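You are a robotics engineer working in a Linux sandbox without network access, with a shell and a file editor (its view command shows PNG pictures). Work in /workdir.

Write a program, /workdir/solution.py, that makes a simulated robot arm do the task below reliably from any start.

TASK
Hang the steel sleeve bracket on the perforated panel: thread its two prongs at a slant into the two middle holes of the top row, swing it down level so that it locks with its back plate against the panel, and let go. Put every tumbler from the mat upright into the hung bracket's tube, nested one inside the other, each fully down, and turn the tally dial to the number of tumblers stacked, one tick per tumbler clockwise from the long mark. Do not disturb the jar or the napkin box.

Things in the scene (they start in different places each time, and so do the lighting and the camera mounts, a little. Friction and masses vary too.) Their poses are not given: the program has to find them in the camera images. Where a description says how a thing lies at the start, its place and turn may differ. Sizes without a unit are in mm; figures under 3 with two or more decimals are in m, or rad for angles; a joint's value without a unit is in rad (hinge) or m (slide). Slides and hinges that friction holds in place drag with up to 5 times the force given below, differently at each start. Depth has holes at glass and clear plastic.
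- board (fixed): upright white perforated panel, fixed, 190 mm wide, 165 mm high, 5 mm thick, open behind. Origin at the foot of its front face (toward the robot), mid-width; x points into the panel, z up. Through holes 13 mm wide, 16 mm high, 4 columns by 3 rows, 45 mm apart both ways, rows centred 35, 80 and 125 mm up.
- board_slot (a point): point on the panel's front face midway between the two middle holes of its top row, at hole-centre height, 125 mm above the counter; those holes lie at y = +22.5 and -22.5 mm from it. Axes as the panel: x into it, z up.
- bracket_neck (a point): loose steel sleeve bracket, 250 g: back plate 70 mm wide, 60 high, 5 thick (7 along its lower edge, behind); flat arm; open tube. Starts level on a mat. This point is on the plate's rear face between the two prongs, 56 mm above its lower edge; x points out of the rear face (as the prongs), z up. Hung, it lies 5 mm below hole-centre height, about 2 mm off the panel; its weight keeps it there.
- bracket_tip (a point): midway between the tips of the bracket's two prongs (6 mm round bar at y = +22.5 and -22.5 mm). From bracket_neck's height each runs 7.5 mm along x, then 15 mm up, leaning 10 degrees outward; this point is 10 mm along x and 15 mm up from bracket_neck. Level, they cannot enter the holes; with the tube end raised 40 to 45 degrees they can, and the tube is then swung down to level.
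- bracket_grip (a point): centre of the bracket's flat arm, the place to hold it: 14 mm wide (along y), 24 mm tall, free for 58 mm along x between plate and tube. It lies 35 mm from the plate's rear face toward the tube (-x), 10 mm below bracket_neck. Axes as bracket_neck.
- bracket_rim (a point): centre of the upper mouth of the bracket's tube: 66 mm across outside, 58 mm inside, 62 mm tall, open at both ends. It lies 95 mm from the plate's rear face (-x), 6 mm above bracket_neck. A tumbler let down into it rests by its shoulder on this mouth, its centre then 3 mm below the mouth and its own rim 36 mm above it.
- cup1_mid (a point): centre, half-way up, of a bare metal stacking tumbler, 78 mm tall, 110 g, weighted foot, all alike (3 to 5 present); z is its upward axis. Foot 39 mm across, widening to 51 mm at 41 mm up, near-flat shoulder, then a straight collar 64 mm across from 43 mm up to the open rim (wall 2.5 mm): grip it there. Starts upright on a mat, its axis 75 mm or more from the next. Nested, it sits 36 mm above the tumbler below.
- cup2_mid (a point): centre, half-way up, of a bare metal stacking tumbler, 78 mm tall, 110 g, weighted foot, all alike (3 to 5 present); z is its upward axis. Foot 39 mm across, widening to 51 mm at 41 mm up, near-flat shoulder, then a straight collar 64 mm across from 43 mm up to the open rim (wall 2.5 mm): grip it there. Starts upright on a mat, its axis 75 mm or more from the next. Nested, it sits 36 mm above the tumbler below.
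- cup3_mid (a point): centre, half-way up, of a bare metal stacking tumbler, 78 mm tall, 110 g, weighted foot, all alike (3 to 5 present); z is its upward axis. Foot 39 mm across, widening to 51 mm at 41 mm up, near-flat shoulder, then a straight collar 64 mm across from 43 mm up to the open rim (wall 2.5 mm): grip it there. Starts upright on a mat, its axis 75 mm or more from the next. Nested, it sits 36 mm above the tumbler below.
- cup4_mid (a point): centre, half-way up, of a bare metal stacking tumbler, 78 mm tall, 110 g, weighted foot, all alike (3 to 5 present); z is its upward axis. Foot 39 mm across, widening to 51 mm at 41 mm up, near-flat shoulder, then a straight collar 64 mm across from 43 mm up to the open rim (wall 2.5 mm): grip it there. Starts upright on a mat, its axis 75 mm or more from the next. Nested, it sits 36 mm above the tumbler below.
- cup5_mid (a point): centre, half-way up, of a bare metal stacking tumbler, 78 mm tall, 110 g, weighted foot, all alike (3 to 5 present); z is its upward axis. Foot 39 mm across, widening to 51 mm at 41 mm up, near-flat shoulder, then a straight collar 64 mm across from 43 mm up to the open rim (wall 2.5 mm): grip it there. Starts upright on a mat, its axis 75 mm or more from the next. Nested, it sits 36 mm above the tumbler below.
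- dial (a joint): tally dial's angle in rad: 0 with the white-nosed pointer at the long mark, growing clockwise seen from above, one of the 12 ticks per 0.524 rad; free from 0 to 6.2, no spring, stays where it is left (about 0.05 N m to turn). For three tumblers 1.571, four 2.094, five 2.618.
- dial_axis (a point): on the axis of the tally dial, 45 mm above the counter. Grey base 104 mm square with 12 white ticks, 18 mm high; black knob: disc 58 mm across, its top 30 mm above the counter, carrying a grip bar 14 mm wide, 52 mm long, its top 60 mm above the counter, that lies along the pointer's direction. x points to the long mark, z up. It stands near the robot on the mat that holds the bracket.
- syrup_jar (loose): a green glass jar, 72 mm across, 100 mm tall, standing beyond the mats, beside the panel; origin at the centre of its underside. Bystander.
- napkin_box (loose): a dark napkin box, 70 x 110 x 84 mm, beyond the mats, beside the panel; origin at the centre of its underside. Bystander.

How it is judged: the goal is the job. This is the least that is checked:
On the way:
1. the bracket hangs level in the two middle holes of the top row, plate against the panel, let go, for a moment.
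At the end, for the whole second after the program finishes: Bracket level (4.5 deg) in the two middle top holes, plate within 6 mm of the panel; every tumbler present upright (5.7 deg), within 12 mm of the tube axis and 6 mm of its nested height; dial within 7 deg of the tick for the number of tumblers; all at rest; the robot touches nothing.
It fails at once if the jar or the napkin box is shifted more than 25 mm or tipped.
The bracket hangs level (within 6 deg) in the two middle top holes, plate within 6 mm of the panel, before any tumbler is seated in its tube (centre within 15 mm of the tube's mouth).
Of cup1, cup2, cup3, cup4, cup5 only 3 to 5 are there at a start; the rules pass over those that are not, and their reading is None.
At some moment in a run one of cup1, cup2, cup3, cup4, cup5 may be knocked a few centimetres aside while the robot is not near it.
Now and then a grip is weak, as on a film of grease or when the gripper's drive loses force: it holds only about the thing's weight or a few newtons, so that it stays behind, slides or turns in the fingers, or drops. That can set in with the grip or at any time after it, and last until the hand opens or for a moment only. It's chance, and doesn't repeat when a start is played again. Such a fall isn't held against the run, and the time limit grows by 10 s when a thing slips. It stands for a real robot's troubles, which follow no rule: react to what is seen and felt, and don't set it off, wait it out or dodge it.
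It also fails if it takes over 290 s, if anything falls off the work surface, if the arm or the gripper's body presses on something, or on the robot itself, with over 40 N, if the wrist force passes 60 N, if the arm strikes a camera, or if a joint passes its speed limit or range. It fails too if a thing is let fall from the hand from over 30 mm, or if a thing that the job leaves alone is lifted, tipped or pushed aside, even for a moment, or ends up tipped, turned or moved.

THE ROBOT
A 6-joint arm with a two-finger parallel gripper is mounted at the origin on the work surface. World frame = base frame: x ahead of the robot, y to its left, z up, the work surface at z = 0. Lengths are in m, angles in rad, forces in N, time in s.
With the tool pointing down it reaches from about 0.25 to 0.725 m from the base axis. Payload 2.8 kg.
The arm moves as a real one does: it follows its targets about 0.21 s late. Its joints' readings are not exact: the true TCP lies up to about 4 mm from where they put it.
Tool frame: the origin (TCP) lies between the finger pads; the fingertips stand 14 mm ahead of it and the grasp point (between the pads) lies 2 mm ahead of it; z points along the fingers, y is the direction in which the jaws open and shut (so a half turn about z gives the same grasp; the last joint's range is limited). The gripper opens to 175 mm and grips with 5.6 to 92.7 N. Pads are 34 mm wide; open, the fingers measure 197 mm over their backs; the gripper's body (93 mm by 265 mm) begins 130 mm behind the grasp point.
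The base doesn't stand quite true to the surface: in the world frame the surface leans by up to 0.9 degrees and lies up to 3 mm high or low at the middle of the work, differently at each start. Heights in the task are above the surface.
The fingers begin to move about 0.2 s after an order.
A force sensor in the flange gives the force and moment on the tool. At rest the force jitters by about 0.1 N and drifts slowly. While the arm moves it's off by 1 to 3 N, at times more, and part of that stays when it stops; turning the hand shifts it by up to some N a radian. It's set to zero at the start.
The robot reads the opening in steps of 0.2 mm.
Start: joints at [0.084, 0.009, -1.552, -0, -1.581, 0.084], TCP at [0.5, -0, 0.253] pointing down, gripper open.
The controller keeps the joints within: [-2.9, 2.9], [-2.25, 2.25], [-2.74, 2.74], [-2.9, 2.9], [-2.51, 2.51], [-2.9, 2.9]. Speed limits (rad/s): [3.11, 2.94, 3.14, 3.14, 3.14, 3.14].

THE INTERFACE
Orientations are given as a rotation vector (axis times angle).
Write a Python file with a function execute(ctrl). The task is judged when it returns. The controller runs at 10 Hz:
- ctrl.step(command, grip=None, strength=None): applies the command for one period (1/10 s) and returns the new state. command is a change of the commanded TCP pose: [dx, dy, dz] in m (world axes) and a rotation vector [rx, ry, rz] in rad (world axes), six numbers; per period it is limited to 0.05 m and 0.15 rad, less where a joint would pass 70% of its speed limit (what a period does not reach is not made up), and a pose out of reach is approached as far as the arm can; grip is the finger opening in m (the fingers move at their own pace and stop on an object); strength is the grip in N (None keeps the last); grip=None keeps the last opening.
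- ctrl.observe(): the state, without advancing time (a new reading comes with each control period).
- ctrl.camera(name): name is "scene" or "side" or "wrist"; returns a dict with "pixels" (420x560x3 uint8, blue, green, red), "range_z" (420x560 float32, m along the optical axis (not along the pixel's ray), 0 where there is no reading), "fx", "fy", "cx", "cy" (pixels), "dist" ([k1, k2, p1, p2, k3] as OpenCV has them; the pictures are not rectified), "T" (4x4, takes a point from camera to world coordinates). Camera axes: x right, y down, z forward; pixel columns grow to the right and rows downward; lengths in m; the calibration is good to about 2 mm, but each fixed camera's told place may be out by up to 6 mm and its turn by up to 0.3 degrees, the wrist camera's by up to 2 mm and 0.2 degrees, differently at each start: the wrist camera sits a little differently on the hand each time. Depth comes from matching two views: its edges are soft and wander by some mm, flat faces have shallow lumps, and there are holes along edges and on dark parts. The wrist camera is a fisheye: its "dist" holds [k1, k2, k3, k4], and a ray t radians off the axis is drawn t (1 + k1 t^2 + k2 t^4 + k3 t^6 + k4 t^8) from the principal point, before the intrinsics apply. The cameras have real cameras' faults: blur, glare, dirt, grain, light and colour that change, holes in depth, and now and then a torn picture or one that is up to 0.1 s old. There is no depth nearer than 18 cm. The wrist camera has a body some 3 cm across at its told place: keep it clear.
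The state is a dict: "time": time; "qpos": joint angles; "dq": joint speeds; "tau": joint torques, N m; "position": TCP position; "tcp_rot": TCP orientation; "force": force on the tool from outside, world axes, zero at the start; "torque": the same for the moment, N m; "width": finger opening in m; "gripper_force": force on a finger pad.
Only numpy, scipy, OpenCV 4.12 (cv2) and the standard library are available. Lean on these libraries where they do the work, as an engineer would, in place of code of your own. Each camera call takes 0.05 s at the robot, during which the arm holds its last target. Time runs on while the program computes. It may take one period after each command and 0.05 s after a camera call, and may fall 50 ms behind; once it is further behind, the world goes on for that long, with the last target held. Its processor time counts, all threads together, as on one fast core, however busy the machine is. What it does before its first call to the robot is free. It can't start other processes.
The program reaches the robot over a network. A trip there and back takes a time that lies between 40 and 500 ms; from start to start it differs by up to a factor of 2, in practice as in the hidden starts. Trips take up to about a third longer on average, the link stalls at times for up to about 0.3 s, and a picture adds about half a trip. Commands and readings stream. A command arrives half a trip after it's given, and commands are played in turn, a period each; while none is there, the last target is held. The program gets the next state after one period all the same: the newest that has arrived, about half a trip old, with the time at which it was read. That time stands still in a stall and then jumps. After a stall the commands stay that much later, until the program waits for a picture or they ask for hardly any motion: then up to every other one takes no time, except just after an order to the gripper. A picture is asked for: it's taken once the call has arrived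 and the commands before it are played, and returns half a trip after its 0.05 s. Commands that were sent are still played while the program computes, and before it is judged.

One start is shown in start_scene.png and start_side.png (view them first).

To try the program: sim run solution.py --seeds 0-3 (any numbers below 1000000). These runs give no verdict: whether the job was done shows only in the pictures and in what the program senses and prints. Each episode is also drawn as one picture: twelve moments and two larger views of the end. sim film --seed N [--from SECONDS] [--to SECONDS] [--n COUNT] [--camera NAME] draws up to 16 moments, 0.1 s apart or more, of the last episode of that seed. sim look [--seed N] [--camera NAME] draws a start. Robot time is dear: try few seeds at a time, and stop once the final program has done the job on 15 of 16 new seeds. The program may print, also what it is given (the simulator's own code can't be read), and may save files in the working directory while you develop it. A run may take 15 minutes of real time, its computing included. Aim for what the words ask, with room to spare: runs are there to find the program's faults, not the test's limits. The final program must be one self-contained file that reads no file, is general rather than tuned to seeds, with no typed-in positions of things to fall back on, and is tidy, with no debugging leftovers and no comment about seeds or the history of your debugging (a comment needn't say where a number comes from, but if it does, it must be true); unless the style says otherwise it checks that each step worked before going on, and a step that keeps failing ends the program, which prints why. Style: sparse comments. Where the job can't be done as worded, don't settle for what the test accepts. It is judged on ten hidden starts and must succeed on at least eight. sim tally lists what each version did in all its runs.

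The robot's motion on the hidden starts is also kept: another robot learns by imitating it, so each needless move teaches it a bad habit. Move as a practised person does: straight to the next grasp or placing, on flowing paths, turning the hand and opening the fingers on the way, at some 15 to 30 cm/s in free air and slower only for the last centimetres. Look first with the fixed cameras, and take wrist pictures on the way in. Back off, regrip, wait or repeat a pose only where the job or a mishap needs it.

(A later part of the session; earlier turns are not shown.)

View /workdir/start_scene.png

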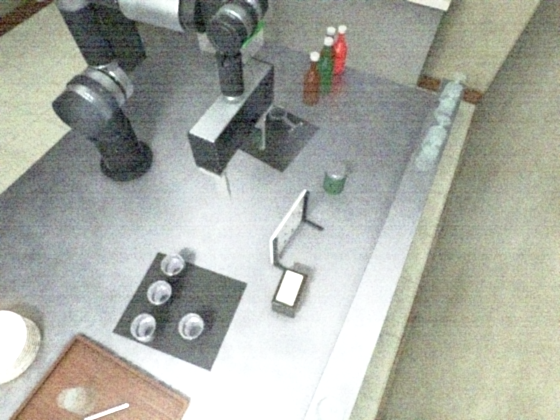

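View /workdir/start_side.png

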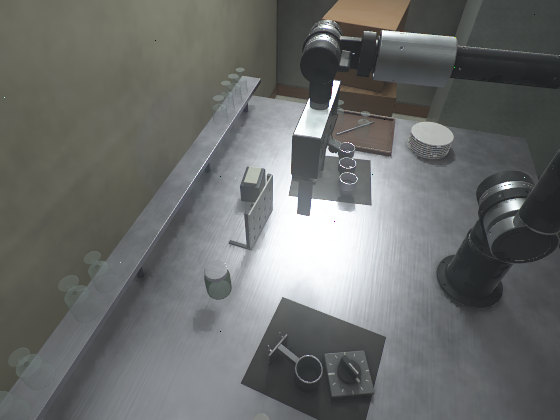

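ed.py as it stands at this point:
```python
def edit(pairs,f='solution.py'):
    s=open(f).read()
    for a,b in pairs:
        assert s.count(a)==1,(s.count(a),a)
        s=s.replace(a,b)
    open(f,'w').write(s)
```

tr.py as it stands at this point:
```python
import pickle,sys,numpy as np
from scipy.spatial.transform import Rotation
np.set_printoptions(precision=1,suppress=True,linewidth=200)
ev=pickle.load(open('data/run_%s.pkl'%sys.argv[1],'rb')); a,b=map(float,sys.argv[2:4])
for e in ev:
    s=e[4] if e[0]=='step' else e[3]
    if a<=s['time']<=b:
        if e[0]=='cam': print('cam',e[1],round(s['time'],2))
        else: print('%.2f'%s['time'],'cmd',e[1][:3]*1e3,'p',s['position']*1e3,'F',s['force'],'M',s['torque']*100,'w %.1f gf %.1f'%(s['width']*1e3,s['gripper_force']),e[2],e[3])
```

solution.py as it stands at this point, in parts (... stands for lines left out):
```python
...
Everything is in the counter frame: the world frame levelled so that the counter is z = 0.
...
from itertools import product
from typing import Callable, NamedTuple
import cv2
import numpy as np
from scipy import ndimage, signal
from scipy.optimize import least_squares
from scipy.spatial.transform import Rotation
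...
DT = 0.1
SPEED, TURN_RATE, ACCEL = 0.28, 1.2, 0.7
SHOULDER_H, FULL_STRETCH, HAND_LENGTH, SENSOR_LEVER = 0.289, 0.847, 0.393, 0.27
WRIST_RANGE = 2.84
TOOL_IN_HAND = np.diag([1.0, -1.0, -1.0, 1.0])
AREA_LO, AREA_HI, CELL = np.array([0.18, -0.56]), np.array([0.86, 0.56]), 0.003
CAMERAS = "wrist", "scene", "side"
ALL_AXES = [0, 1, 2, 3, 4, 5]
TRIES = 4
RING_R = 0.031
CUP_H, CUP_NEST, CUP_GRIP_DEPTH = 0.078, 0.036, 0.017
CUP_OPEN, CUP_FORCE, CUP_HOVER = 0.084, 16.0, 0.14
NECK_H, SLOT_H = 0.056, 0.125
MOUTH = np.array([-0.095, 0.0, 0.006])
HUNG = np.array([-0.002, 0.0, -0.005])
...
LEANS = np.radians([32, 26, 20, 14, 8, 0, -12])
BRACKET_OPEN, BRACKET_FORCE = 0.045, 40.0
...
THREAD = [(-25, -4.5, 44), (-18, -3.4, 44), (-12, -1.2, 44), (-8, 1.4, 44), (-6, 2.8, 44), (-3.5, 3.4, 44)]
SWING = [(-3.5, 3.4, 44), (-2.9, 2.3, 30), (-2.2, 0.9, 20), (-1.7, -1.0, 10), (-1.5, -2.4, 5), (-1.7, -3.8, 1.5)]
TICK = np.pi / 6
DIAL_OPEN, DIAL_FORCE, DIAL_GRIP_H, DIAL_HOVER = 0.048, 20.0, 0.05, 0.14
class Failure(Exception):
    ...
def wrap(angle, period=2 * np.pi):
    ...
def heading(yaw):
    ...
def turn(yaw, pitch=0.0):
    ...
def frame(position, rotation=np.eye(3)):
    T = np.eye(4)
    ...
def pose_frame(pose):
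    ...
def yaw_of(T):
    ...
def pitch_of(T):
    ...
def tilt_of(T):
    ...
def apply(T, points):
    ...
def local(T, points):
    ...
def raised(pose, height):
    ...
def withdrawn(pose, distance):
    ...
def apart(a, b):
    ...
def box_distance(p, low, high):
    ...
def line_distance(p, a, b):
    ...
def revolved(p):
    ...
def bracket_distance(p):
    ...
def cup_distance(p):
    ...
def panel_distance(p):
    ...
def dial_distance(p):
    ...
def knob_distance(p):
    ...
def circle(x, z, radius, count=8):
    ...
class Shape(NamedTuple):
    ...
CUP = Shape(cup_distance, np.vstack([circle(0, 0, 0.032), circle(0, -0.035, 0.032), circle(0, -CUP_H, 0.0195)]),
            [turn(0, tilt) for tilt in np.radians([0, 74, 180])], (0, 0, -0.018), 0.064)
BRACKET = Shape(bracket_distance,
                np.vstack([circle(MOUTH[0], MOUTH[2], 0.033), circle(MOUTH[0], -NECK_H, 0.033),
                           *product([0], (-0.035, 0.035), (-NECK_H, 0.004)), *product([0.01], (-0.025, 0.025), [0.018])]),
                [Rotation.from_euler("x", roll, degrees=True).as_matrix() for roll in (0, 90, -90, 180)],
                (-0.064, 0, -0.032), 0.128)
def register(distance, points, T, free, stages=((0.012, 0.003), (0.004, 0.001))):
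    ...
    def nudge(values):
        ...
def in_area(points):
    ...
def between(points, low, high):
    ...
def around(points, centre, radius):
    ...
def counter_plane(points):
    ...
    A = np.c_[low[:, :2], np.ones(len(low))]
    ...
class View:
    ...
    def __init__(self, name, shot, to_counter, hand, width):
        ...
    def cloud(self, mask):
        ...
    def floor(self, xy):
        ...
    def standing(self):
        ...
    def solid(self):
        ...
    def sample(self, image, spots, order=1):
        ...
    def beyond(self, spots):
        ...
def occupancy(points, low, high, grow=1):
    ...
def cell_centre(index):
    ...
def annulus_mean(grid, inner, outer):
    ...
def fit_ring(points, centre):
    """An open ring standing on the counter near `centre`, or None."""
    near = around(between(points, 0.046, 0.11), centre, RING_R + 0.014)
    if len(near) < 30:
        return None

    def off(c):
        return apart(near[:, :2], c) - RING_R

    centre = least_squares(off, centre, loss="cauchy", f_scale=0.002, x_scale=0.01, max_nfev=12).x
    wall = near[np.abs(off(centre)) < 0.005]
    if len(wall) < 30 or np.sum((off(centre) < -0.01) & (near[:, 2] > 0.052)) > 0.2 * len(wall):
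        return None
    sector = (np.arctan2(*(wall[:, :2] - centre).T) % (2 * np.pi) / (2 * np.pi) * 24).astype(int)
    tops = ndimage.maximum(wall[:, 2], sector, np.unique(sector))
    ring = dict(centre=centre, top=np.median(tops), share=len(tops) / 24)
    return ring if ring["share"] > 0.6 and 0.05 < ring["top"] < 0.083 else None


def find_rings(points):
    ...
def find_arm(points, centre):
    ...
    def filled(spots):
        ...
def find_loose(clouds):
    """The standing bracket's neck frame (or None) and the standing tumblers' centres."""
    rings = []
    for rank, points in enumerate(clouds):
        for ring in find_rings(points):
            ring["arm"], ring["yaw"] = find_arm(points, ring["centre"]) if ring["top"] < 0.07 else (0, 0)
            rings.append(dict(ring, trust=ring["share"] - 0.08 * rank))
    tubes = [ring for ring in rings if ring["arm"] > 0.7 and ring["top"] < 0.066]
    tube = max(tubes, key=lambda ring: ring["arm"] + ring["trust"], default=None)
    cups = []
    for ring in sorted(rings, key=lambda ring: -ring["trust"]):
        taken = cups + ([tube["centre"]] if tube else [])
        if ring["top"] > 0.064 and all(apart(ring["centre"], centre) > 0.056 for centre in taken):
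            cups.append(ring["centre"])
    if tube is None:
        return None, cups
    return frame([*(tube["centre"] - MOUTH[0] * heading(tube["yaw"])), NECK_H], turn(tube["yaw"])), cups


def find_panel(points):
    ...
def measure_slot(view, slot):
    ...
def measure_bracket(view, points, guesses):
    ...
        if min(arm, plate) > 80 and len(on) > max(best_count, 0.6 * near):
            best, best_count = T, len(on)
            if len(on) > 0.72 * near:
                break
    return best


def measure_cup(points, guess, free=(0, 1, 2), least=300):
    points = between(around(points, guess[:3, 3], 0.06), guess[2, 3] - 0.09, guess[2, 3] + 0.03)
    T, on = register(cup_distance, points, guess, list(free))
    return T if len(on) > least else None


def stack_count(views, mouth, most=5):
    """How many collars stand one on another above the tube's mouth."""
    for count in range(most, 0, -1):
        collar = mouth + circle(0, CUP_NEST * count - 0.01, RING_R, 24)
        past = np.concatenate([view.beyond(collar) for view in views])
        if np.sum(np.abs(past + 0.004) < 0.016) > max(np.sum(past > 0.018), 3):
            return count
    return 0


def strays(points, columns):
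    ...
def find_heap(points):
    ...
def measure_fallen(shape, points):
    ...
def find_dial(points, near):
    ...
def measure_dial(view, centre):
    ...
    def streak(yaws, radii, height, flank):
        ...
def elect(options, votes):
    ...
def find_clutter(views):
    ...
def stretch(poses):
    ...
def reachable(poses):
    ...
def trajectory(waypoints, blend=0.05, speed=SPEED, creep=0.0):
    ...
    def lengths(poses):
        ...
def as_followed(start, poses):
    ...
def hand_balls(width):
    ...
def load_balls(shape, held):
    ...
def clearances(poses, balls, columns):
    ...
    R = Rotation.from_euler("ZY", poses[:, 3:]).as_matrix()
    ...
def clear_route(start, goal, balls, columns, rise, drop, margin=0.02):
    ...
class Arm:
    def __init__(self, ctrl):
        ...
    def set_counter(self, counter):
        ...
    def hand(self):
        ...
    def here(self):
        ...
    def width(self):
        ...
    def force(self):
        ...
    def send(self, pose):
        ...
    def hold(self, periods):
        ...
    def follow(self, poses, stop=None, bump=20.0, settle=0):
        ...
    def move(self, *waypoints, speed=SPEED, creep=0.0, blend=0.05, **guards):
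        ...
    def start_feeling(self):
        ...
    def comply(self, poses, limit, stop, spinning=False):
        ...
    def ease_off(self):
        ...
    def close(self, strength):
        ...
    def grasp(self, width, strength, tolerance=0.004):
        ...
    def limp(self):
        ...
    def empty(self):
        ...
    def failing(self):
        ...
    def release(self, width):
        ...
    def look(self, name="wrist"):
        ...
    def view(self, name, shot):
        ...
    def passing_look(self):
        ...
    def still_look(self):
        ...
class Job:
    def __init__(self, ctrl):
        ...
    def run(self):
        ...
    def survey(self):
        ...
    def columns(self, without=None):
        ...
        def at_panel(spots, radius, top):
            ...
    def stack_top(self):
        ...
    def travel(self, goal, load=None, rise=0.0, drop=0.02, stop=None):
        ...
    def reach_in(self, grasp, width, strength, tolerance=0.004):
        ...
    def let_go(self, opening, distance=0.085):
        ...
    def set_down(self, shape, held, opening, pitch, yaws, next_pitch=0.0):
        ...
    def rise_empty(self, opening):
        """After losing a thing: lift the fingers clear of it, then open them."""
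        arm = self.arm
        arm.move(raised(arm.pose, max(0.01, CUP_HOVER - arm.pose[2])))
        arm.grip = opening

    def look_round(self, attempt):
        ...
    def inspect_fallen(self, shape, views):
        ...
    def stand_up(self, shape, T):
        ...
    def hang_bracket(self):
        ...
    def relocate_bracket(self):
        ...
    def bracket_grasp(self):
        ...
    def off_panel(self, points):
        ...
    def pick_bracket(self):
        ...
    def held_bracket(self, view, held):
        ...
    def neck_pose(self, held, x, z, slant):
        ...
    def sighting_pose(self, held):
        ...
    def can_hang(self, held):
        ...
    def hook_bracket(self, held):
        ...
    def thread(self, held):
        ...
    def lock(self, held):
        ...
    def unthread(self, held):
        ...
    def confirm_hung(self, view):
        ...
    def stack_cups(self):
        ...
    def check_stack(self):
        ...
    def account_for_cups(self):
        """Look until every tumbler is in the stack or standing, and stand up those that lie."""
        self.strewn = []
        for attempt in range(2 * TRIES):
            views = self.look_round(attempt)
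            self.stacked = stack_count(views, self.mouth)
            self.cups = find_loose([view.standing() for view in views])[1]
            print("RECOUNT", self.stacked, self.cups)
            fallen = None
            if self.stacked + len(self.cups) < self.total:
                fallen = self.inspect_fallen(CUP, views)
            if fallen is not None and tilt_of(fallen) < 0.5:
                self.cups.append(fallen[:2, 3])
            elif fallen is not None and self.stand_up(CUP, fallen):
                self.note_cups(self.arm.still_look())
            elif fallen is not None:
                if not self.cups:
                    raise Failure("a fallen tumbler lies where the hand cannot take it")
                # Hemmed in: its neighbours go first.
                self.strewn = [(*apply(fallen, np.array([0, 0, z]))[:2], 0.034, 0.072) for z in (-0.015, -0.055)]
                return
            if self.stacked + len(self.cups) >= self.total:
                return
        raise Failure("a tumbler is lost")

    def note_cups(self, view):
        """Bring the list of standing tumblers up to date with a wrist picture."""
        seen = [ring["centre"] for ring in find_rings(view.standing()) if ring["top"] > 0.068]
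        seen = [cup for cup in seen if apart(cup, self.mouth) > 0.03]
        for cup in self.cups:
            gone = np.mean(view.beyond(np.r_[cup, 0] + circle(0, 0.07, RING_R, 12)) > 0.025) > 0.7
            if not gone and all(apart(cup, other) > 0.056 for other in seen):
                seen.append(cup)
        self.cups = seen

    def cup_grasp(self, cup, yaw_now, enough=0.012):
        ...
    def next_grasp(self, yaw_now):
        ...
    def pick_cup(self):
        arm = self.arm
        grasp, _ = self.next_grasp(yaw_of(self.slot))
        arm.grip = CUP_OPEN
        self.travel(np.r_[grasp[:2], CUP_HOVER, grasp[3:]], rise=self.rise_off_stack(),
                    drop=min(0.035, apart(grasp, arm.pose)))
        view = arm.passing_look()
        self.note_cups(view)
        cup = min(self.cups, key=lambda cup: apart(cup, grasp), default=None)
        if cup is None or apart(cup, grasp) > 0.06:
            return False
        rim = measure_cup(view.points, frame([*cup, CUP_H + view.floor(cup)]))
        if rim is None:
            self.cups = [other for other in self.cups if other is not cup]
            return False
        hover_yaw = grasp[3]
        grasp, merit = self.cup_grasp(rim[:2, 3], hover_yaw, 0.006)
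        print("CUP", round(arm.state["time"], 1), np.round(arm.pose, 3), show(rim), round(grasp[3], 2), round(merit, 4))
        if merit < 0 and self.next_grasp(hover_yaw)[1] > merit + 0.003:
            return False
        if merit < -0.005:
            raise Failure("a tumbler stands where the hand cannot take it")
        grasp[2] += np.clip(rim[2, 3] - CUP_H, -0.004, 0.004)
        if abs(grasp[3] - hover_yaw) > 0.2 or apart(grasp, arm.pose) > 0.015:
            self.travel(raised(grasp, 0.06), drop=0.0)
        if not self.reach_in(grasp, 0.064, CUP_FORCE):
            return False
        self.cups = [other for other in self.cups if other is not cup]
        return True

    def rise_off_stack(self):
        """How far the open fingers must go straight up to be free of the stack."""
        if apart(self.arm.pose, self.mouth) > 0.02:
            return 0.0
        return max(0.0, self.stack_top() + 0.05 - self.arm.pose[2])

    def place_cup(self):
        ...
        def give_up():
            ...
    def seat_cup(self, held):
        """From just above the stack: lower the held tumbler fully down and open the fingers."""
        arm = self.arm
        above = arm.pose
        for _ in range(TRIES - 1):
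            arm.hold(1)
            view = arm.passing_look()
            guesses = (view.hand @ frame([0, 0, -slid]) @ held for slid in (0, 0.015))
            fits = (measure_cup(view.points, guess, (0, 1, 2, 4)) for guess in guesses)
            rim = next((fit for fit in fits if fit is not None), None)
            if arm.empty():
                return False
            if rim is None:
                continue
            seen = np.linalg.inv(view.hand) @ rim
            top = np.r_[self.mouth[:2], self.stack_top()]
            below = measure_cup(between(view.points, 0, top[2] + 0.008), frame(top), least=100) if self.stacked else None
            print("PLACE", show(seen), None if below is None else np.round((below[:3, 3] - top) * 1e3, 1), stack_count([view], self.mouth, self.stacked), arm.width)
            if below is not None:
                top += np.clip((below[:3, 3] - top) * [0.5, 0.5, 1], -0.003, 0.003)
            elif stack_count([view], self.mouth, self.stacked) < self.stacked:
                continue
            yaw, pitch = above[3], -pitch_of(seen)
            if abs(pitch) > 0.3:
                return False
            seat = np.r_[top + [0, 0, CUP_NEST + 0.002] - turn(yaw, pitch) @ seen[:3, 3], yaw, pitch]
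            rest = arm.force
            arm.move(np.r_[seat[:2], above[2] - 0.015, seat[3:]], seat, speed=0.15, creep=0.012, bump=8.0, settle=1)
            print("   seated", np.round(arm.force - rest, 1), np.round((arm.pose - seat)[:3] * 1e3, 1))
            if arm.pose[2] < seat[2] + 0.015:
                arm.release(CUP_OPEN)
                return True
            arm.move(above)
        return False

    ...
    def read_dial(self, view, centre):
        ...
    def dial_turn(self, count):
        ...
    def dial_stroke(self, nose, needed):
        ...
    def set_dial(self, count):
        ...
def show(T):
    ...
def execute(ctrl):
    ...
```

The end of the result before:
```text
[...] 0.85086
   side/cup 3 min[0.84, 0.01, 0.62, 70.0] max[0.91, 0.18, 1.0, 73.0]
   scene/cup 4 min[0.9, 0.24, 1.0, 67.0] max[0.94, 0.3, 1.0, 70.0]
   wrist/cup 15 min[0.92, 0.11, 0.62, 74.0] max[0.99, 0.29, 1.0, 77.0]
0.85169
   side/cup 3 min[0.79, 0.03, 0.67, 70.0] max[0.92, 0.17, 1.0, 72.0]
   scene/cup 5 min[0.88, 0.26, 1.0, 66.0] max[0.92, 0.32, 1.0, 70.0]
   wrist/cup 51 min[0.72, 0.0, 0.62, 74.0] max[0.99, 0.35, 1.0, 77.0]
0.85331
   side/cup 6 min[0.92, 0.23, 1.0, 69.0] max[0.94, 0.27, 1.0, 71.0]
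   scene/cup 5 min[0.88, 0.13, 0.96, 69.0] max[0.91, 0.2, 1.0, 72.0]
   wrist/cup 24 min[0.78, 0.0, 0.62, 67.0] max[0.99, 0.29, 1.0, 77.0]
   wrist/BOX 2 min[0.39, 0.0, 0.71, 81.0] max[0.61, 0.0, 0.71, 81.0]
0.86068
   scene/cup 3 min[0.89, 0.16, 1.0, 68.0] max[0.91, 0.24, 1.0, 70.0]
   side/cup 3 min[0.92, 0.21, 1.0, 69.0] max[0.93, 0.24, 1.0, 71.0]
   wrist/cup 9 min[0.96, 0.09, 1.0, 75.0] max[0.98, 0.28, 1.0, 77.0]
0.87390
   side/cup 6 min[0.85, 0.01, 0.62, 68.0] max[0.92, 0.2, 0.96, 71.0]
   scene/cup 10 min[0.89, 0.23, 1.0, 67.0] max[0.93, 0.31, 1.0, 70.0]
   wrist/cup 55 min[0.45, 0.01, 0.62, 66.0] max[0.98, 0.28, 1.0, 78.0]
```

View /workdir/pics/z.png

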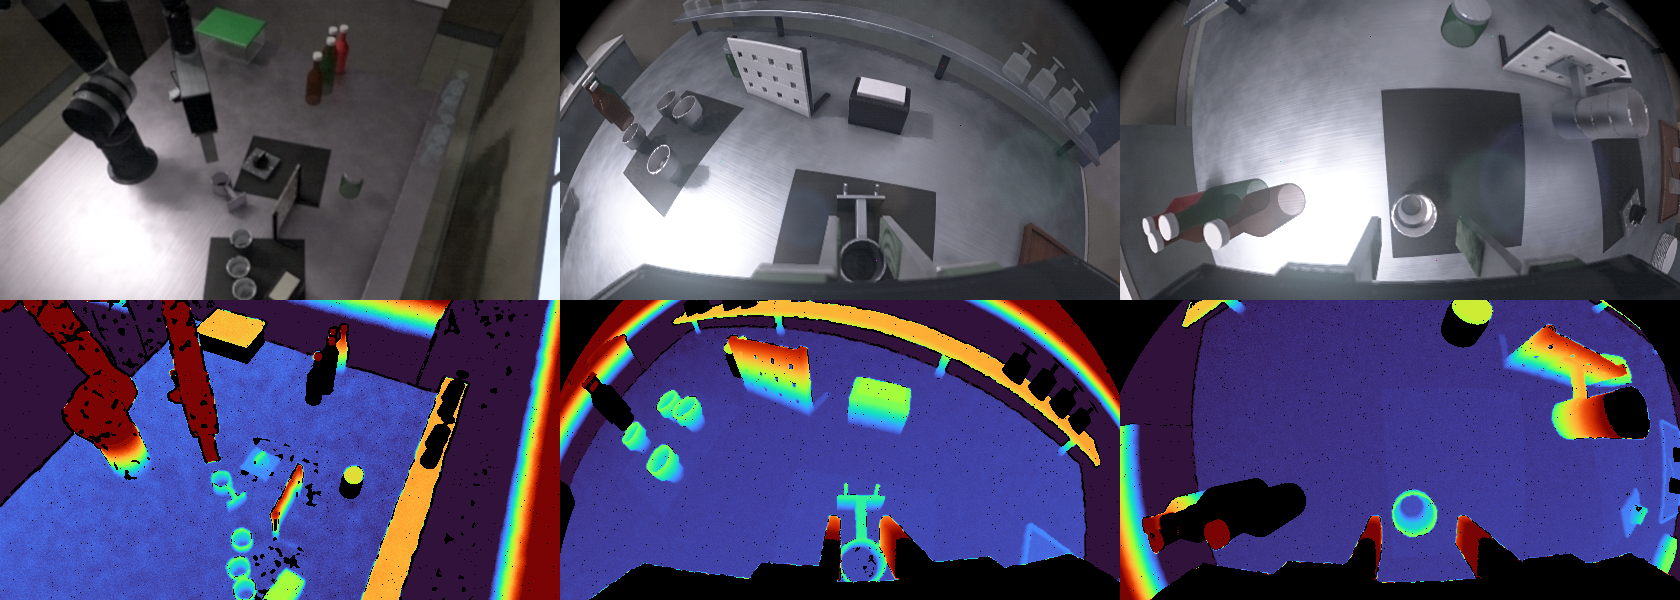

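```bash
cd /workdir; python3 - <<'E'
from ed import edit
edit([
("""    ring = dict(centre=centre, top=np.median(tops), share=len(tops) / 24)
""","""    body = local(frame([*centre, CUP_H]), around(between(points, 0, 0.11), centre, 0.04))
    top = np.median(tops)
    ring = dict(centre=centre, top=top, share=len(tops) / 24,
                is_cup=top > 0.064 and np.mean(np.abs(cup_distance(body)) < 0.006) > 0.76)
"""),
("""if ring["top"] > 0.064 and all(""","""if ring["is_cup"] and all("""),
("""        seen = [ring["centre"] for ring in find_rings(view.standing()) if ring["top"] > 0.068]
        seen = [cup for cup in seen if apart(cup, self.mouth) > 0.03]
""","""        seen = self.standing_cups([view])
"""),
("""    def note_cups(self, view):""","""    def standing_cups(self, views):
        cups = find_loose([view.standing() for view in views])[1]
        return [cup for cup in cups if apart(np.vstack([self.clutter[:, :3], self.mouth]), cup).min() > 0.02]

    def note_cups(self, view):"""),
("self.cups = find_loose([view.standing() for view in views])[1]","self.cups = self.standing_cups(views)"),
("""def measure_cup(points, guess, free=(0, 1, 2), least=300):
    points = between(around(points, guess[:3, 3], 0.06), guess[2, 3] - 0.09, guess[2, 3] + 0.03)
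    T, on = register(cup_distance, points, guess, list(free))
    return T if len(on) > least else None
""","""def measure_cup(points, guess, free=(0, 1, 2), least=300):
    \"\"\"The frame of a tumbler's rim near the guess, or None.\"\"\"
    points = between(around(points, guess[:3, 3], 0.06), guess[2, 3] - 0.09, guess[2, 3] + 0.03)
    T, on = register(cup_distance, points, guess, list(free))
    near = np.sum(box_distance(revolved(local(T, points)), (0, -0.06), (0.037, 0.01)) < 0)
    print("      cupfit", len(on), near)
    return T if len(on) > max(least, 0.6 * near) else None
"""),
("""            if rim is None:
                continue
            seen = np.linalg.inv(view.hand) @ rim
""","""            seen = None if rim is None else np.linalg.inv(view.hand) @ rim
            if seen is None or np.linalg.norm((seen - held)[:3, 3]) > 0.03:
                continue
"""),
(""", stack_count([view], self.mouth, self.stacked), arm.width)""",", arm.width)"),
("""            elif stack_count([view], self.mouth, self.stacked) < self.stacked:
                continue
""","""            elif self.stacked and np.mean(view.beyond(top + circle(0, 0, RING_R, 24)) > 0.06) > 0.3:
                return False
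"""),
("seat, speed=0.15, creep=0.012, bump=8.0, settle=1)\n","""seat,
                     speed=0.15, creep=0.012, bump=8.0, stop=arm.empty, settle=1)
            if arm.empty():
                return False
"""),
("def stack_count(views, mouth, most=5):","def stack_count(views, mouth):"),
("range(most, 0, -1)","range(5, 0, -1)"),
("""        arm.move(raised(arm.pose, max(0.01, CUP_HOVER - arm.pose[2])))
""","""        off_stack = 0.0 if self.mouth is None else self.rise_off_stack(1)
        arm.move(raised(arm.pose, max(0.01, CUP_HOVER - arm.pose[2], off_stack)))
"""),
("def rise_off_stack(self):","def rise_off_stack(self, added=0):"),
("self.stack_top() + 0.05 - self.arm.pose[2])","self.stack_top() + added * CUP_NEST + 0.05 - self.arm.pose[2])"),
])
E
(cat solution.py; echo "PLAN={3:16,5:22}"; cat inj.py logw.py) > dev.py; sim run dev.py --seeds 9,12 | grep -v -E 'seated|sync|LEAN'
```

```text
seed 9: ran (53.56 s, 0.72 s of it while the program computed)
  peaks (forces smoothed over 0.04 s; joint_speed as a share of its limit): {'wrist_N': 21.78, 'joint_speed': 0.69}
  printed:
    DIAL [ 0.3432 -0.2698] [ 34.5 123.7] [ 43.  -5. -14.   0.] [-37.  -1.]
    DIAL [ 0.3342 -0.2682] [ 33.5 -51. ] [15. -0.  5. -5.] [ 1. 33.]
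    SURVEY [504.6, -193.3, 56.0, 26.0, 0.0, 0.0] [658.8, 62.0, 125.0, -6.8, 0.0, 0.0] [[0.542, 0.306], [0.539, 0.214], [0.431, 0.358], [0.408, 0.178]]
    HELD [28.5, -0.6, -11.0, 0.1, 32.1, -0.3] 39.999398589134216 True
    SLOT [656.8, 62.2, 124.3, -6.6, 0.0, 0.0]
    LOCK [-2.0, 0.4, -3.8, -0.0, 1.7, 0.1]
    HUNG [-1.7, 0.1, -4.9, -0.5, -0.1, 0.1]
          cupfit 1383 1261
    CUP 14.1 [ 0.539  0.214  0.14  -0.726  0.   ] [537.3, 215.9, 78.1, 0.0, 0.0, 0.0] -0.73 0.006
          cupfit 2654 2452
    PLACE [0.2, -0.3, 16.5, -0.0, -0.1, -0.0] None 0.06396
          cupfit 1344 1212
    CUP 20.0 [ 0.408  0.178  0.14  -0.115  0.   ] [413.0, 173.1, 79.5, 0.0, 0.0, 0.0] -0.11 0.006
    INJECT 3 22.35 [0.42225875 0.16918553 0.12715017]
          cupfit 1333 1221
    CUP 25.0 [ 0.501  0.108  0.14  -0.115  0.   ] [499.1, 108.9, 79.2, 0.0, 0.0, 0.0] -0.11 0.006
          cupfit 2664 2456
          cupfit 541 590
    PLACE [0.1, -0.4, 15.3, -0.0, -0.6, -0.0] [ 0.1  0.  -1.6] 0.064428
          cupfit 1334 1222
    CUP 31.1 [ 0.542  0.306  0.14  -0.115  0.   ] [542.0, 308.0, 77.2, 0.0, 0.0, 0.0] -0.11 0.006
    INJECT 5 34.0583 [0.55789653 0.13813439 0.29632901]
          cupfit 363 391
          cupfit 183 133
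          cupfit 564 692
    RECOUNT 3 [array([0.42563508, 0.36613662])]
          cupfit 1344 1210
    CUP 38.3 [ 0.426  0.366  0.14  -0.115  0.   ] [429.1, 360.7, 79.1, 0.0, 0.0, 0.0] -0.11 0.006
          cupfit 2652 2451
          cupfit 382 458
    PLACE [-0.2, -0.3, 15.8, -0.0, -0.3, -0.0] [-1.3  1.1 -0.7] 0.064428
    COUNT 4 4 4 []
    DIAL [ 0.3397 -0.2756] [ 33.5 130.5] [ 49. -46.  -5. -33.] [135.  -5.]
    TURN [130.53161926 142.96838074] 102.6548957824707
    DIAL [ 0.3391 -0.2713] [ 33.  -87.5] [ 85.   4.   0. -17.] [145.  -2.]
    TURN [-87.48719581   0.48719581] 155.23526000976562
    done: 4 tumblers stacked and tallied
    log 0.85331
seed 12: ran (62.23 s, 1.08 s of it while the program computed)
  peaks (forces smoothed over 0.04 s; joint_speed as a share of its limit): {'wrist_N': 12.48, 'joint_speed': 0.54}
  printed:
    DIAL [ 0.458  -0.2283] [ 60.  122.5] [-2.  0.  0. -1.] [ 20. -16.]
    DIAL [ 0.4573 -0.2302] [ 77.  -55.6] [-0. -6.  4.  0.] [ 2. 27.]
    SURVEY [634.2, -246.3, 56.0, -2.0, 0.0, 0.0] [573.3, 127.9, 125.0, -5.5, 0.0, 0.0] [[0.488, 0.321], [0.435, 0.413], [0.386, 0.247]]
    HELD [28.2, 0.6, -10.9, 0.0, 32.6, 0.1] 39.96753931045532 True
    SLOT [571.9, 127.1, 125.6, -5.7, 0.0, 0.0]
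    LOCK [-2.3, 0.2, -4.5, -0.1, 1.8, 0.3]
    HUNG [-2.3, -0.1, -5.0, -0.1, -0.3, 0.1]
          cupfit 1411 1316
    CUP 16.8 [0.458 0.253 0.14  0.599 0.   ] [457.3, 252.7, 77.0, 0.0, 0.0, 0.0] 0.6 0.006
          cupfit 2665 2463
    PLACE [-0.3, 0.6, 17.2, -0.0, -0.2, 0.0] None 0.062712
          cupfit 1371 1231
    CUP 23.1 [ 0.488  0.321  0.14  -0.099  0.   ] [487.3, 321.4, 78.9, 0.0, 0.0, 0.0] -0.1 0.006
    INJECT 3 25.4333 [0.48311316 0.28908354 0.16002023]
    RECOUNT 1 [array([0.4352617 , 0.41196938])]
    FALLEN [500.8, 211.7, 76.5, 157.2, 4.1, 34.8] 35.034714985867886
    SETDOWN [ 0.457  0.24   0.062 -0.662 -0.306] False
          cupfit 1401 1260
    CUP 39.5 [ 0.46   0.242  0.14  -0.099  0.   ] [460.4, 241.5, 79.3, 0.0, 0.0, 0.0] -0.1 0.006
    INJECT 5 42.4667 [0.47220797 0.15569186 0.28516988]
          cupfit 2787 2641
          cupfit 402 502
    PLACE [0.3, 0.5, 15.9, 0.0, 0.5, -0.0] [-0.4 -3.5 -1.4] 0.069888
    RECOUNT 2 [array([0.43480387, 0.41157182])]
          cupfit 1357 1202
    CUP 47.3 [0.435 0.412 0.14  0.511 0.   ] [433.5, 411.9, 78.1, 0.0, 0.0, 0.0] 0.51 0.006
          cupfit 2665 2429
          cupfit 369 432
    PLACE [-0.1, 0.6, 16.4, -0.0, 0.3, -0.0] [-0.8 -3.  -0.5] 0.064272
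    COUNT 3 3 3 []
    DIAL [ 0.4556 -0.2312] [ 77.5 126.3] [-5. -3. -2. 78.] [109.  -3.]
    TURN [126.31283343 131.18716657] 73.7478084564209
    DIAL [ 0.4538 -0.2284] [  77.  -102.7] [ 6.  1.  0. 42.] [104.  -1.]
    TURN [-102.73385502   -0.26614498] 113.64991
    done: 3 tumblers stacked and tallied
    log 0.83108
seed 9 drawn, picture: /workdir/pics/film_22_9.png
seed 12 drawn, picture: /workdir/pics/film_22_12.png
2 run
```

```bash
cd /workdir; (cat solution.py; echo "PLAN={1:47,4:18,6:19}"; cat inj.py logw.py) > dev.py; sim run dev.py --seeds 13-15 | grep -v -E 'seated|sync|LEAN|cupfit|DIAL'
```

```text
seed 13: stopped at 82.48 s: the program stopped with an error, or used up its computing time (82.48 s, 4.33 s of it while the program computed)
  peaks (forces smoothed over 0.04 s; joint_speed as a share of its limit): {'wrist_N': 7.06, 'joint_speed': 0.62}
  printed:
    Traceback (most recent call last):
      File "/workdir/dev.py", line 1439, in execute
        _pk.dump(L.ev,open('data/run_%s.pkl'%key,'wb')); print('log',key)
        ~~~~~~~~^^^^^^^^^^^^^^^^^^^^^^^^^^^^^^^^^^^^^^^
    OSError: [Errno 27] File too large
    SURVEY [592.6, -355.5, 56.0, -8.0, 0.0, 0.0] [721.2, -24.3, 125.0, 7.9, 0.0, 0.0] [[0.506, 0.355], [0.512, 0.258], [0.399, 0.313], [0.372, 0.221]]
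    HELD [27.7, -0.8, -11.3, -0.3, 32.2, -0.2] 39.9793142080307 True
    SLOT [720.0, -24.5, 124.5, 7.6, 0.0, 0.0]
    INJECT 1 8.6833 [ 0.67302849 -0.03034033  0.13681187]
    HUNG None
    HELD [29.4, -0.9, -11.5, -0.2, 32.4, -0.0] 39.99882459640503 True
    SLOT [719.9, -24.5, 124.6, 7.6, 0.0, 0.0]
    LOCK [-1.9, -0.1, -3.1, -0.2, 1.9, 0.1]
    HUNG [-1.9, -0.2, -5.2, -0.1, -0.1, 0.1]
    CUP 25.3 [0.512 0.258 0.14  0.133 0.   ] [511.5, 260.2, 79.2, 0.0, 0.0, 0.0] 0.13 0.006
    INJECT 4 27.7583 [0.5366051  0.1996573  0.15936973]
    RECOUNT 0 [array([0.50719455, 0.3550028 ]), array([0.37274061, 0.22168895]), array([0.39113846, 0.31803637])]
    FALLEN [679.4, 21.7, 39.3, 62.3, 6.8, 73.7] 73.83063888721722
    CUP 34.2 [0.373 0.222 0.14  0.22  0.   ] [377.2, 220.3, 79.7, 0.0, 0.0, 0.0] 0.22 0.006
    PLACE [-1.5, -0.8, 17.0, -0.0, -3.3, 0.0] None 0.063024
    CUP 41.7 [0.505 0.356 0.14  0.133 0.   ] [505.4, 357.9, 78.8, 0.0, 0.0, 0.0] 0.13 0.006
    INJECT 6 44.35 [0.54148546 0.24476537 0.17923847]
    SETDOWN [0.536 0.127 0.063 0.133 0.   ] False
    RECOUNT 1 [array([0.39189639, 0.31810704])]
    FALLEN None None
    RECOUNT 1 [array([0.39948722, 0.31328931])]
    FALLEN None None
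    RECOUNT 1 [array([0.39960341, 0.31414438])]
    FALLEN None None
    RECOUNT 1 [array([0.3947296 , 0.31635242])]
    FALLEN None None
    RECOUNT 1 [array([0.39982648, 0.31306729])]
    FALLEN None None
    RECOUNT 1 [array([0.39956551, 0.31420016])]
    FALLEN None None
    RECOUNT 1 [array([0.39019569, 0.31789007])]
    FALLEN None None
    RECOUNT 1 [array([0.39985787, 0.31342606])]
    FALLEN None None
    stopped: a tumbler is lost
seed 14: stopped at 45.88 s: the force at the wrist passed 60 N (45.88 s, 0.5 s of it while the program computed)
  peaks (forces smoothed over 0.04 s; joint_speed as a share of its limit): {'wrist_N': 65.2, 'joint_speed': 0.59}
  printed:
    SURVEY [596.3, -178.6, 56.0, 12.0, 0.0, 0.0] [685.0, 44.4, 125.0, -0.7, 0.0, 0.0] [[0.443, 0.255], [0.553, 0.18], [0.572, 0.275]]
    HELD [28.3, 0.1, -11.1, -0.1, 32.4, 0.1] 39.999250173568726 True
    SLOT [684.0, 44.5, 124.4, -0.8, 0.0, 0.0]
    INJECT 1 7.8 [0.63911197 0.04560058 0.13836426]
    HUNG None
    HELD [28.2, -0.1, -12.1, -0.5, 32.2, -0.4] 39.999205470085144 True
    SLOT [684.0, 44.5, 124.3, -0.7, 0.0, 0.0]
    LOCK [-2.1, 0.1, -3.9, -0.1, 2.0, 0.1]
    HUNG [-2.0, 0.4, -4.9, -0.3, -0.3, 0.2]
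    CUP 22.0 [0.553 0.18  0.14  0.337 0.   ] [552.3, 181.4, 78.6, 0.0, 0.0, 0.0] 0.34 0.006
    PLACE [-0.3, 0.0, 15.4, -0.0, 0.2, 0.0] None 0.06473999999999999
    CUP 28.1 [ 0.572  0.275  0.14  -0.012  0.   ] [571.0, 276.4, 77.8, 0.0, 0.0, 0.0] -0.01 0.006
    INJECT 4 30.5917 [0.57715662 0.17337437 0.19968684]
    CUP 33.9 [ 0.576  0.111  0.14  -1.059  0.   ] [575.4, 111.2, 78.5, 0.0, 0.0, 0.0] -1.06 0.006
    PLACE [0.2, 0.1, 16.1, -0.0, -0.2, 0.0] [ 0.2 -1.6 -1.6] 0.063648
    CUP 40.6 [ 0.443  0.255  0.14  -0.012  0.   ] [441.7, 257.0, 78.5, 0.0, 0.0, 0.0] -0.01 0.006
    INJECT 6 43.225 [0.51671595 0.14939741 0.23071388]
    log 0.84663
seed 15: ran (58.72 s, 1.61 s of it while the program computed)
  peaks (forces smoothed over 0.04 s; joint_speed as a share of its limit): {'wrist_N': 7.4, 'joint_speed': 0.54}
  printed:
    SURVEY [676.0, -117.3, 56.0, -4.0, 0.0, 0.0] [536.6, 66.5, 125.0, -8.1, 0.0, 0.0] [[0.459, 0.373], [0.57, 0.328], [0.565, 0.419], [0.441, 0.463]]
    HELD [31.0, 2.5, -9.7, -0.2, 26.7, -0.4] 7.147763147950172 True
    SETDOWN [ 0.642 -0.119  0.053 -0.085 -0.466] True
    HUNG None
    HELD [31.6, 2.2, -9.1, -0.2, 26.3, -0.1] 39.95627224445343 True
    SLOT [534.9, 67.2, 123.7, -7.9, 0.0, 0.0]
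    LOCK [-1.6, 0.6, -3.9, 0.1, 1.8, 0.1]
    HUNG [-1.4, 0.3, -4.5, -0.3, -0.2, 0.4]
    CUP 20.8 [ 0.57   0.328  0.14  -0.661  0.   ] [571.2, 330.6, 77.0, 0.0, 0.0, 0.0] -0.66 0.006
    PLACE [0.0, 2.1, 17.5, 0.0, -3.0, -0.0] None 0.06473999999999999
    CUP 27.6 [ 0.459  0.373  0.14  -0.487  0.   ] [460.2, 375.9, 77.1, 0.0, 0.0, 0.0] -0.49 0.006
    INJECT 4 30.1 [0.45547659 0.29854388 0.17567888]
    CUP 33.3 [ 0.45   0.18   0.14  -0.138  0.   ] [449.8, 181.3, 78.2, 0.0, 0.0, 0.0] -0.14 0.006
    PLACE [-0.7, 2.3, 16.2, -0.0, -3.2, 0.0] [-1.8  1.1 -2.4] 0.06473999999999999
    CUP 40.0 [ 0.565  0.42   0.14  -0.138  0.   ] [565.5, 422.2, 77.2, 0.0, 0.0, 0.0] -0.14 0.006
    INJECT 6 42.6167 [0.52694991 0.31466607 0.19835529]
    SETDOWN [ 0.488  0.289  0.063 -0.138  0.   ] False
    RECOUNT 2 [array([0.4419339 , 0.46488105])]
    FALLEN [495.5, 121.8, 39.5, 170.0, -32.2, -71.2] 74.22203522499305
    CUP 48.5 [0.442 0.465 0.14  1.084 0.   ] [438.2, 466.1, 76.9, 0.0, 0.0, 0.0] 1.08 0.006
    PLACE [-1.1, 2.3, 16.3, -0.0, -3.0, 0.0] [ 2.9 -1.5  2.2] 0.064584
    COUNT 3 3 4 []
    RECOUNT 3 []
    FALLEN [495.5, 122.7, 39.9, -8.0, 28.2, 70.1] 72.55496194998541
    stopped: a fallen tumbler lies where the hand cannot take it
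    log 0.83433
seed 13 drawn, picture: /workdir/pics/film_25_13.png
seed 14 drawn, picture: /workdir/pics/film_25_14.png
seed 15 drawn, picture: /workdir/pics/film_25_15.png
3 run
```

View /workdir/pics/film_25_13.png

View /workdir/pics/film_25_14.png

```bash
cd /workdir; python3 tr.py 0.84663 43 46 | cut -c1-120; ls -la data | tail -22
```

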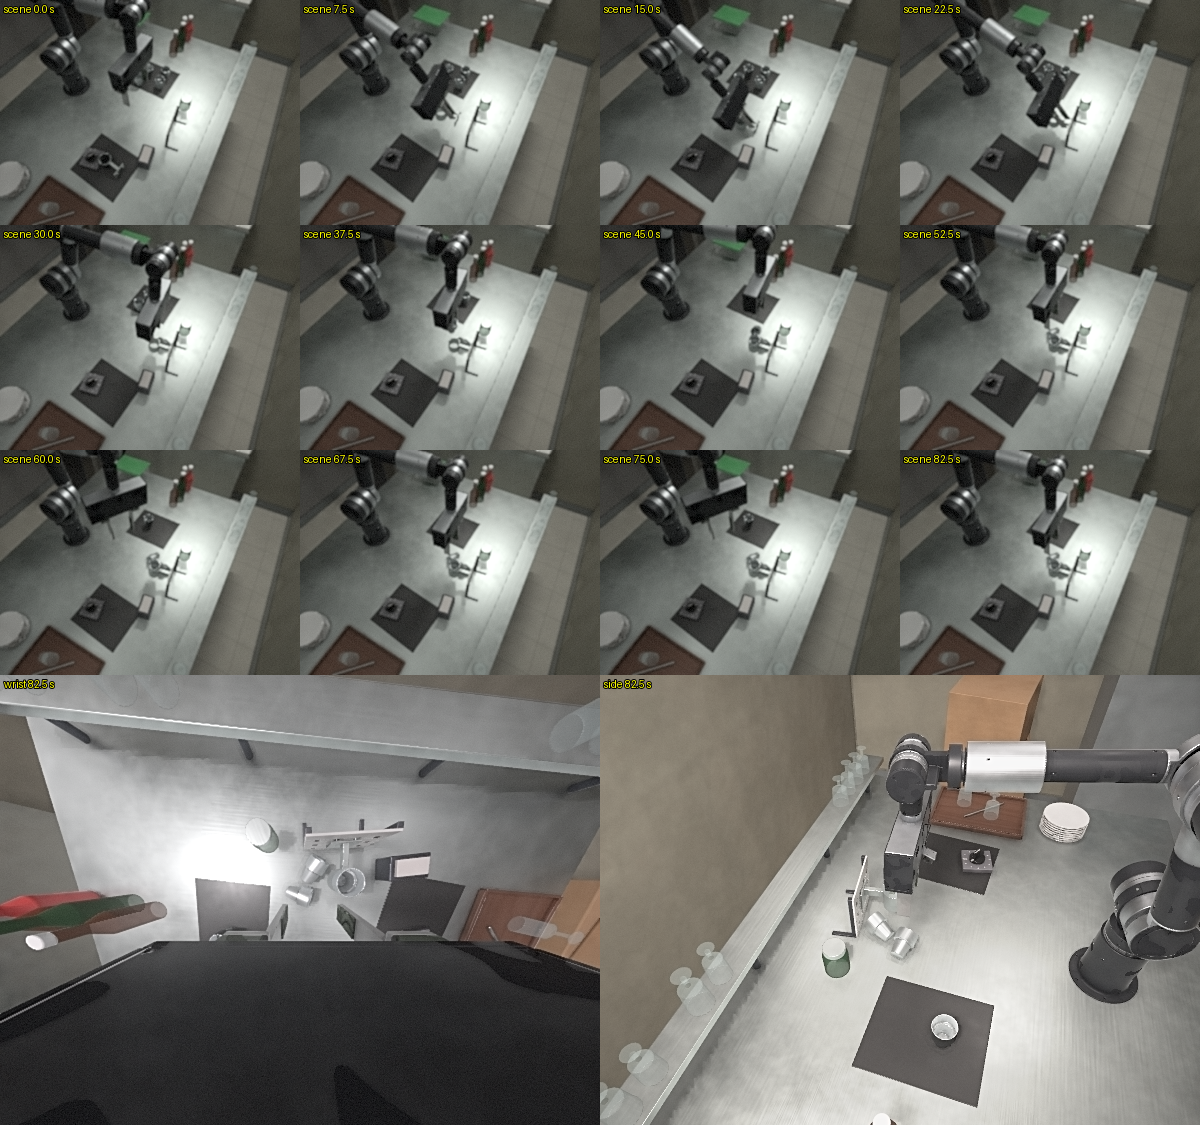

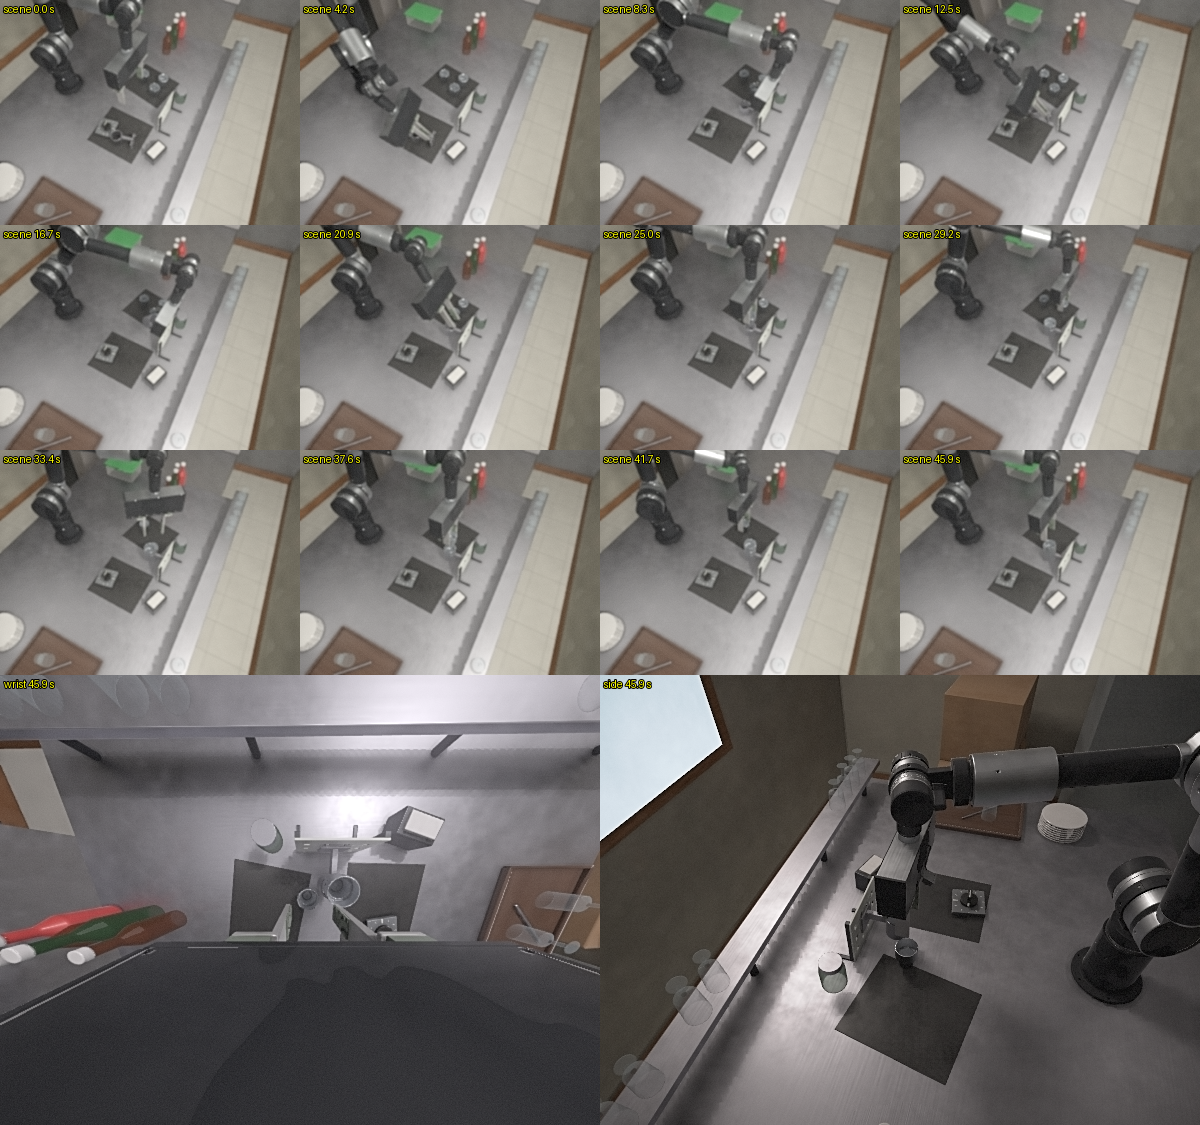

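```text
43.02 cmd [ 12.5 -18.3  16.4] p [492.5 185.2 198.6] F [-1.1 -0.3 -0.5] M [-0.7  1.5 -0.8] w 63.3 gf 16.0 0.0 16.0
43.12 cmd [ 12.5 -18.3  16.4] p [504.4 167.4 214.6] F [-1.1  1.  -1.4] M [ 0.8  4.9 -0.1] w 63.3 gf 16.0 0.0 16.0
43.23 cmd [ 12.5 -18.3  16.4] p [516.7 149.4 230.7] F [-1.2 -0.4 -1.7] M [-1.2  3.1  0.1] w 63.3 gf 16.0 0.0 16.0
43.33 cmd [ 12.6 -18.4  16.3] p [529.2 131.1 247.1] F [-1.6 -0.3 -2.7] M [-0.3  3.3  0.4] w 63.3 gf 16.0 0.0693360000000
43.42 cmd [ 12.3 -17.9  13. ] p [541.8 112.8 263.6] F [-0.5  0.7 -3. ] M [-0.8  2.5  0.5] w 63.3 gf 16.0 0.0693360000000
43.52 cmd [  7.8 -11.2  -4.9] p [554.4  94.4 280. ] F [ 0.5  0.3 -0.1] M [-0.2  3.3  1.2] w 64.3 gf 0.0 0.06933600000000
43.62 cmd [  0.1  -0.  -11.8] p [567.1  76.5 294.3] F [ 1.1 -0.2  1.4] M [-7.1 -3.2  1.1] w 68.6 gf 0.0 0.0 16.0
43.73 cmd [ 0.  -0.  -5.1] p [577.5  61.5 299.6] F [ 0.2 -0.9  0.9] M [-13.8  -9.2   0.5] w 69.3 gf 0.0 0.0 16.0
43.83 cmd [0. 0. 0.] p [580.7  52.4 295.1] F [ 0.2 -0.  -1.6] M [-13.8   3.3  -0. ] w 68.3 gf 0.0 0.0 16.0
cam wrist 43.99
44.09 cmd [-0.  0.  5.] p [583.5  48.3 285.5] F [-0.7  0.4  0.6] M [1.5 1.5 0.9] w 9.0 gf 0.0 0.0 16.0
44.19 cmd [-0.  0.  5.] p [583.8  47.9 284.8] F [-0.2  0.5 -0.2] M [-0.6  1.1 -0.2] w 1.1 gf 0.0 0.0 16.0
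44.29 cmd [0. 0. 0.] p [584.4  47.6 285.1] F [-0.5  0.6 -1. ] M [-0.5 -2.3 -0.1] w 0.5 gf 0.0 0.084 16.0
44.39 cmd [0. 0. 0.] p [584.6  47.4 288.9] F [ 0.1  0.8 -0.8] M [-2.2  2.2 -0.5] w 0.5 gf 0.0 0.084 16.0
44.49 cmd [0. 0. 0.] p [584.8  47.3 291.7] F [ 0.2 -0.1 -0.5] M [-1.6  1.   0.5] w 2.3 gf 0.0 0.084 16.0
44.59 cmd [0. 0. 0.] p [584.6  47.2 292.7] F [-0.1  0.5 -1. ] M [-2.1  1.1  0.5] w 21.8 gf 0.0 0.084 16.0
cam wrist 44.88
44.98 cmd [-2.7  4.  -0.9] p [584.3  47.1 293.3] F [-0.2  0.5 -1. ] M [-1.7  1.4  0.2] w 83.8 gf 0.0 0.084 16.0
45.08 cmd [-6.3  9.4 -2.1] p [584.3  47.1 293.3] F [-0.2  0.5 -0.7] M [-1.7  1.2 -0.1] w 83.9 gf 0.0 0.084 16.0
45.18 cmd [-10.   14.8  -3.3] p [583.2  47.8 292.4] F [ 1.1 -0.7  0.4] M [-10.9  -9.3  -0.3] w 83.9 gf 0.0 0.084 16.0
45.28 cmd [-12.3  18.3 -10.1] p [578.   53.6 290. ] F [ 0.6 -1.7  0.1] M [-11.4  -5.6   0.3] w 83.9 gf 0.0 0.084 16.0
45.38 cmd [ -7.1  10.7 -23.4] p [570.9  65.4 287.5] F [ 1.  -1.5  1.9] M [-6.4 -4.  -0.4] w 83.9 gf 0.0 0.084 16.0
45.48 cmd [ -1.2   2.1 -27. ] p [562.4  79.4 282.3] F [ 0.2 -0.5  1.5] M [ 3.1  4.5 -0.8] w 83.9 gf 0.0 0.084 16.0
45.58 cmd [  0.2  -0.1 -27.2] p [553.4  94.2 267.3] F [-0.6  1.6  2.5] M [13.8 10.6 -1. ] w 83.9 gf 0.0 0.084 16.0
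45.68 cmd [  0.2  -0.  -24.7] p [548.2 102.2 245.7] F [0.4 0.5 0.1] M [10.5  9.3 -0.8] w 83.9 gf 0.0 0.084 16.0
45.78 cmd [  0.2  -0.  -18.1] p [546.  105.4 220.6] F [ 0.2  0.8 -0. ] M [ 5.8  5.1 -0.5] w 83.9 gf 0.0 0.084 16.0
drwxr-xr-x 2 agent agent     4096 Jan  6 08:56 .
drwxr-xr-x 4 agent agent     4096 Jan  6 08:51 ..
-rw-r--r-- 1 agent agent 36583635 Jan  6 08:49 run_0.82373.pkl
-rw-r--r-- 1 agent agent 48093557 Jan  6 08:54 run_0.83108.pkl
-rw-r--r-- 1 agent agent 54655603 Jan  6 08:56 run_0.83433.pkl
-rw-r--r-- 1 agent agent 33266593 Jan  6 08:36 run_0.83547.pkl
-rw-r--r-- 1 agent agent 11598535 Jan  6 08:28 run_0.83788.pkl
-rw-r--r-- 1 agent agent 36489137 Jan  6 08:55 run_0.84663.pkl
-rw-r--r-- 1 agent agent 59723277 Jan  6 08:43 run_0.84828.pkl
-rw-r--r-- 1 agent agent 33227671 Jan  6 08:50 run_0.84915.pkl
-rw-r--r-- 1 agent agent 29913061 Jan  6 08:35 run_0.85086.pkl
-rw-r--r-- 1 agent agent 36567197 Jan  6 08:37 run_0.85169.pkl
-rw-r--r-- 1 agent agent 41467699 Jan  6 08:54 run_0.85331.pkl
-rw-r--r-- 1 agent agent 19929449 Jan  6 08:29 run_0.86068.pkl
-rw-r--r-- 1 agent agent 67108864 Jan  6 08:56 run_0.86863.pkl
-rw-r--r-- 1 agent agent 44847743 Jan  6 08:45 run_0.87390.pkl
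-rw-r--r-- 1 agent agent  9881514 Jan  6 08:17 s0.pkl
-rw-r--r-- 1 agent agent  9881514 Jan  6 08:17 s1.pkl
-rw-r--r-- 1 agent agent  9881514 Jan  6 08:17 s2.pkl
-rw-r--r-- 1 agent agent  9881514 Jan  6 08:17 s3.pkl
-rw-r--r-- 1 agent agent  9881514 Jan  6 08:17 s4.pkl
-rw-r--r-- 1 agent agent  9881514 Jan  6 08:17 s5.pkl
```

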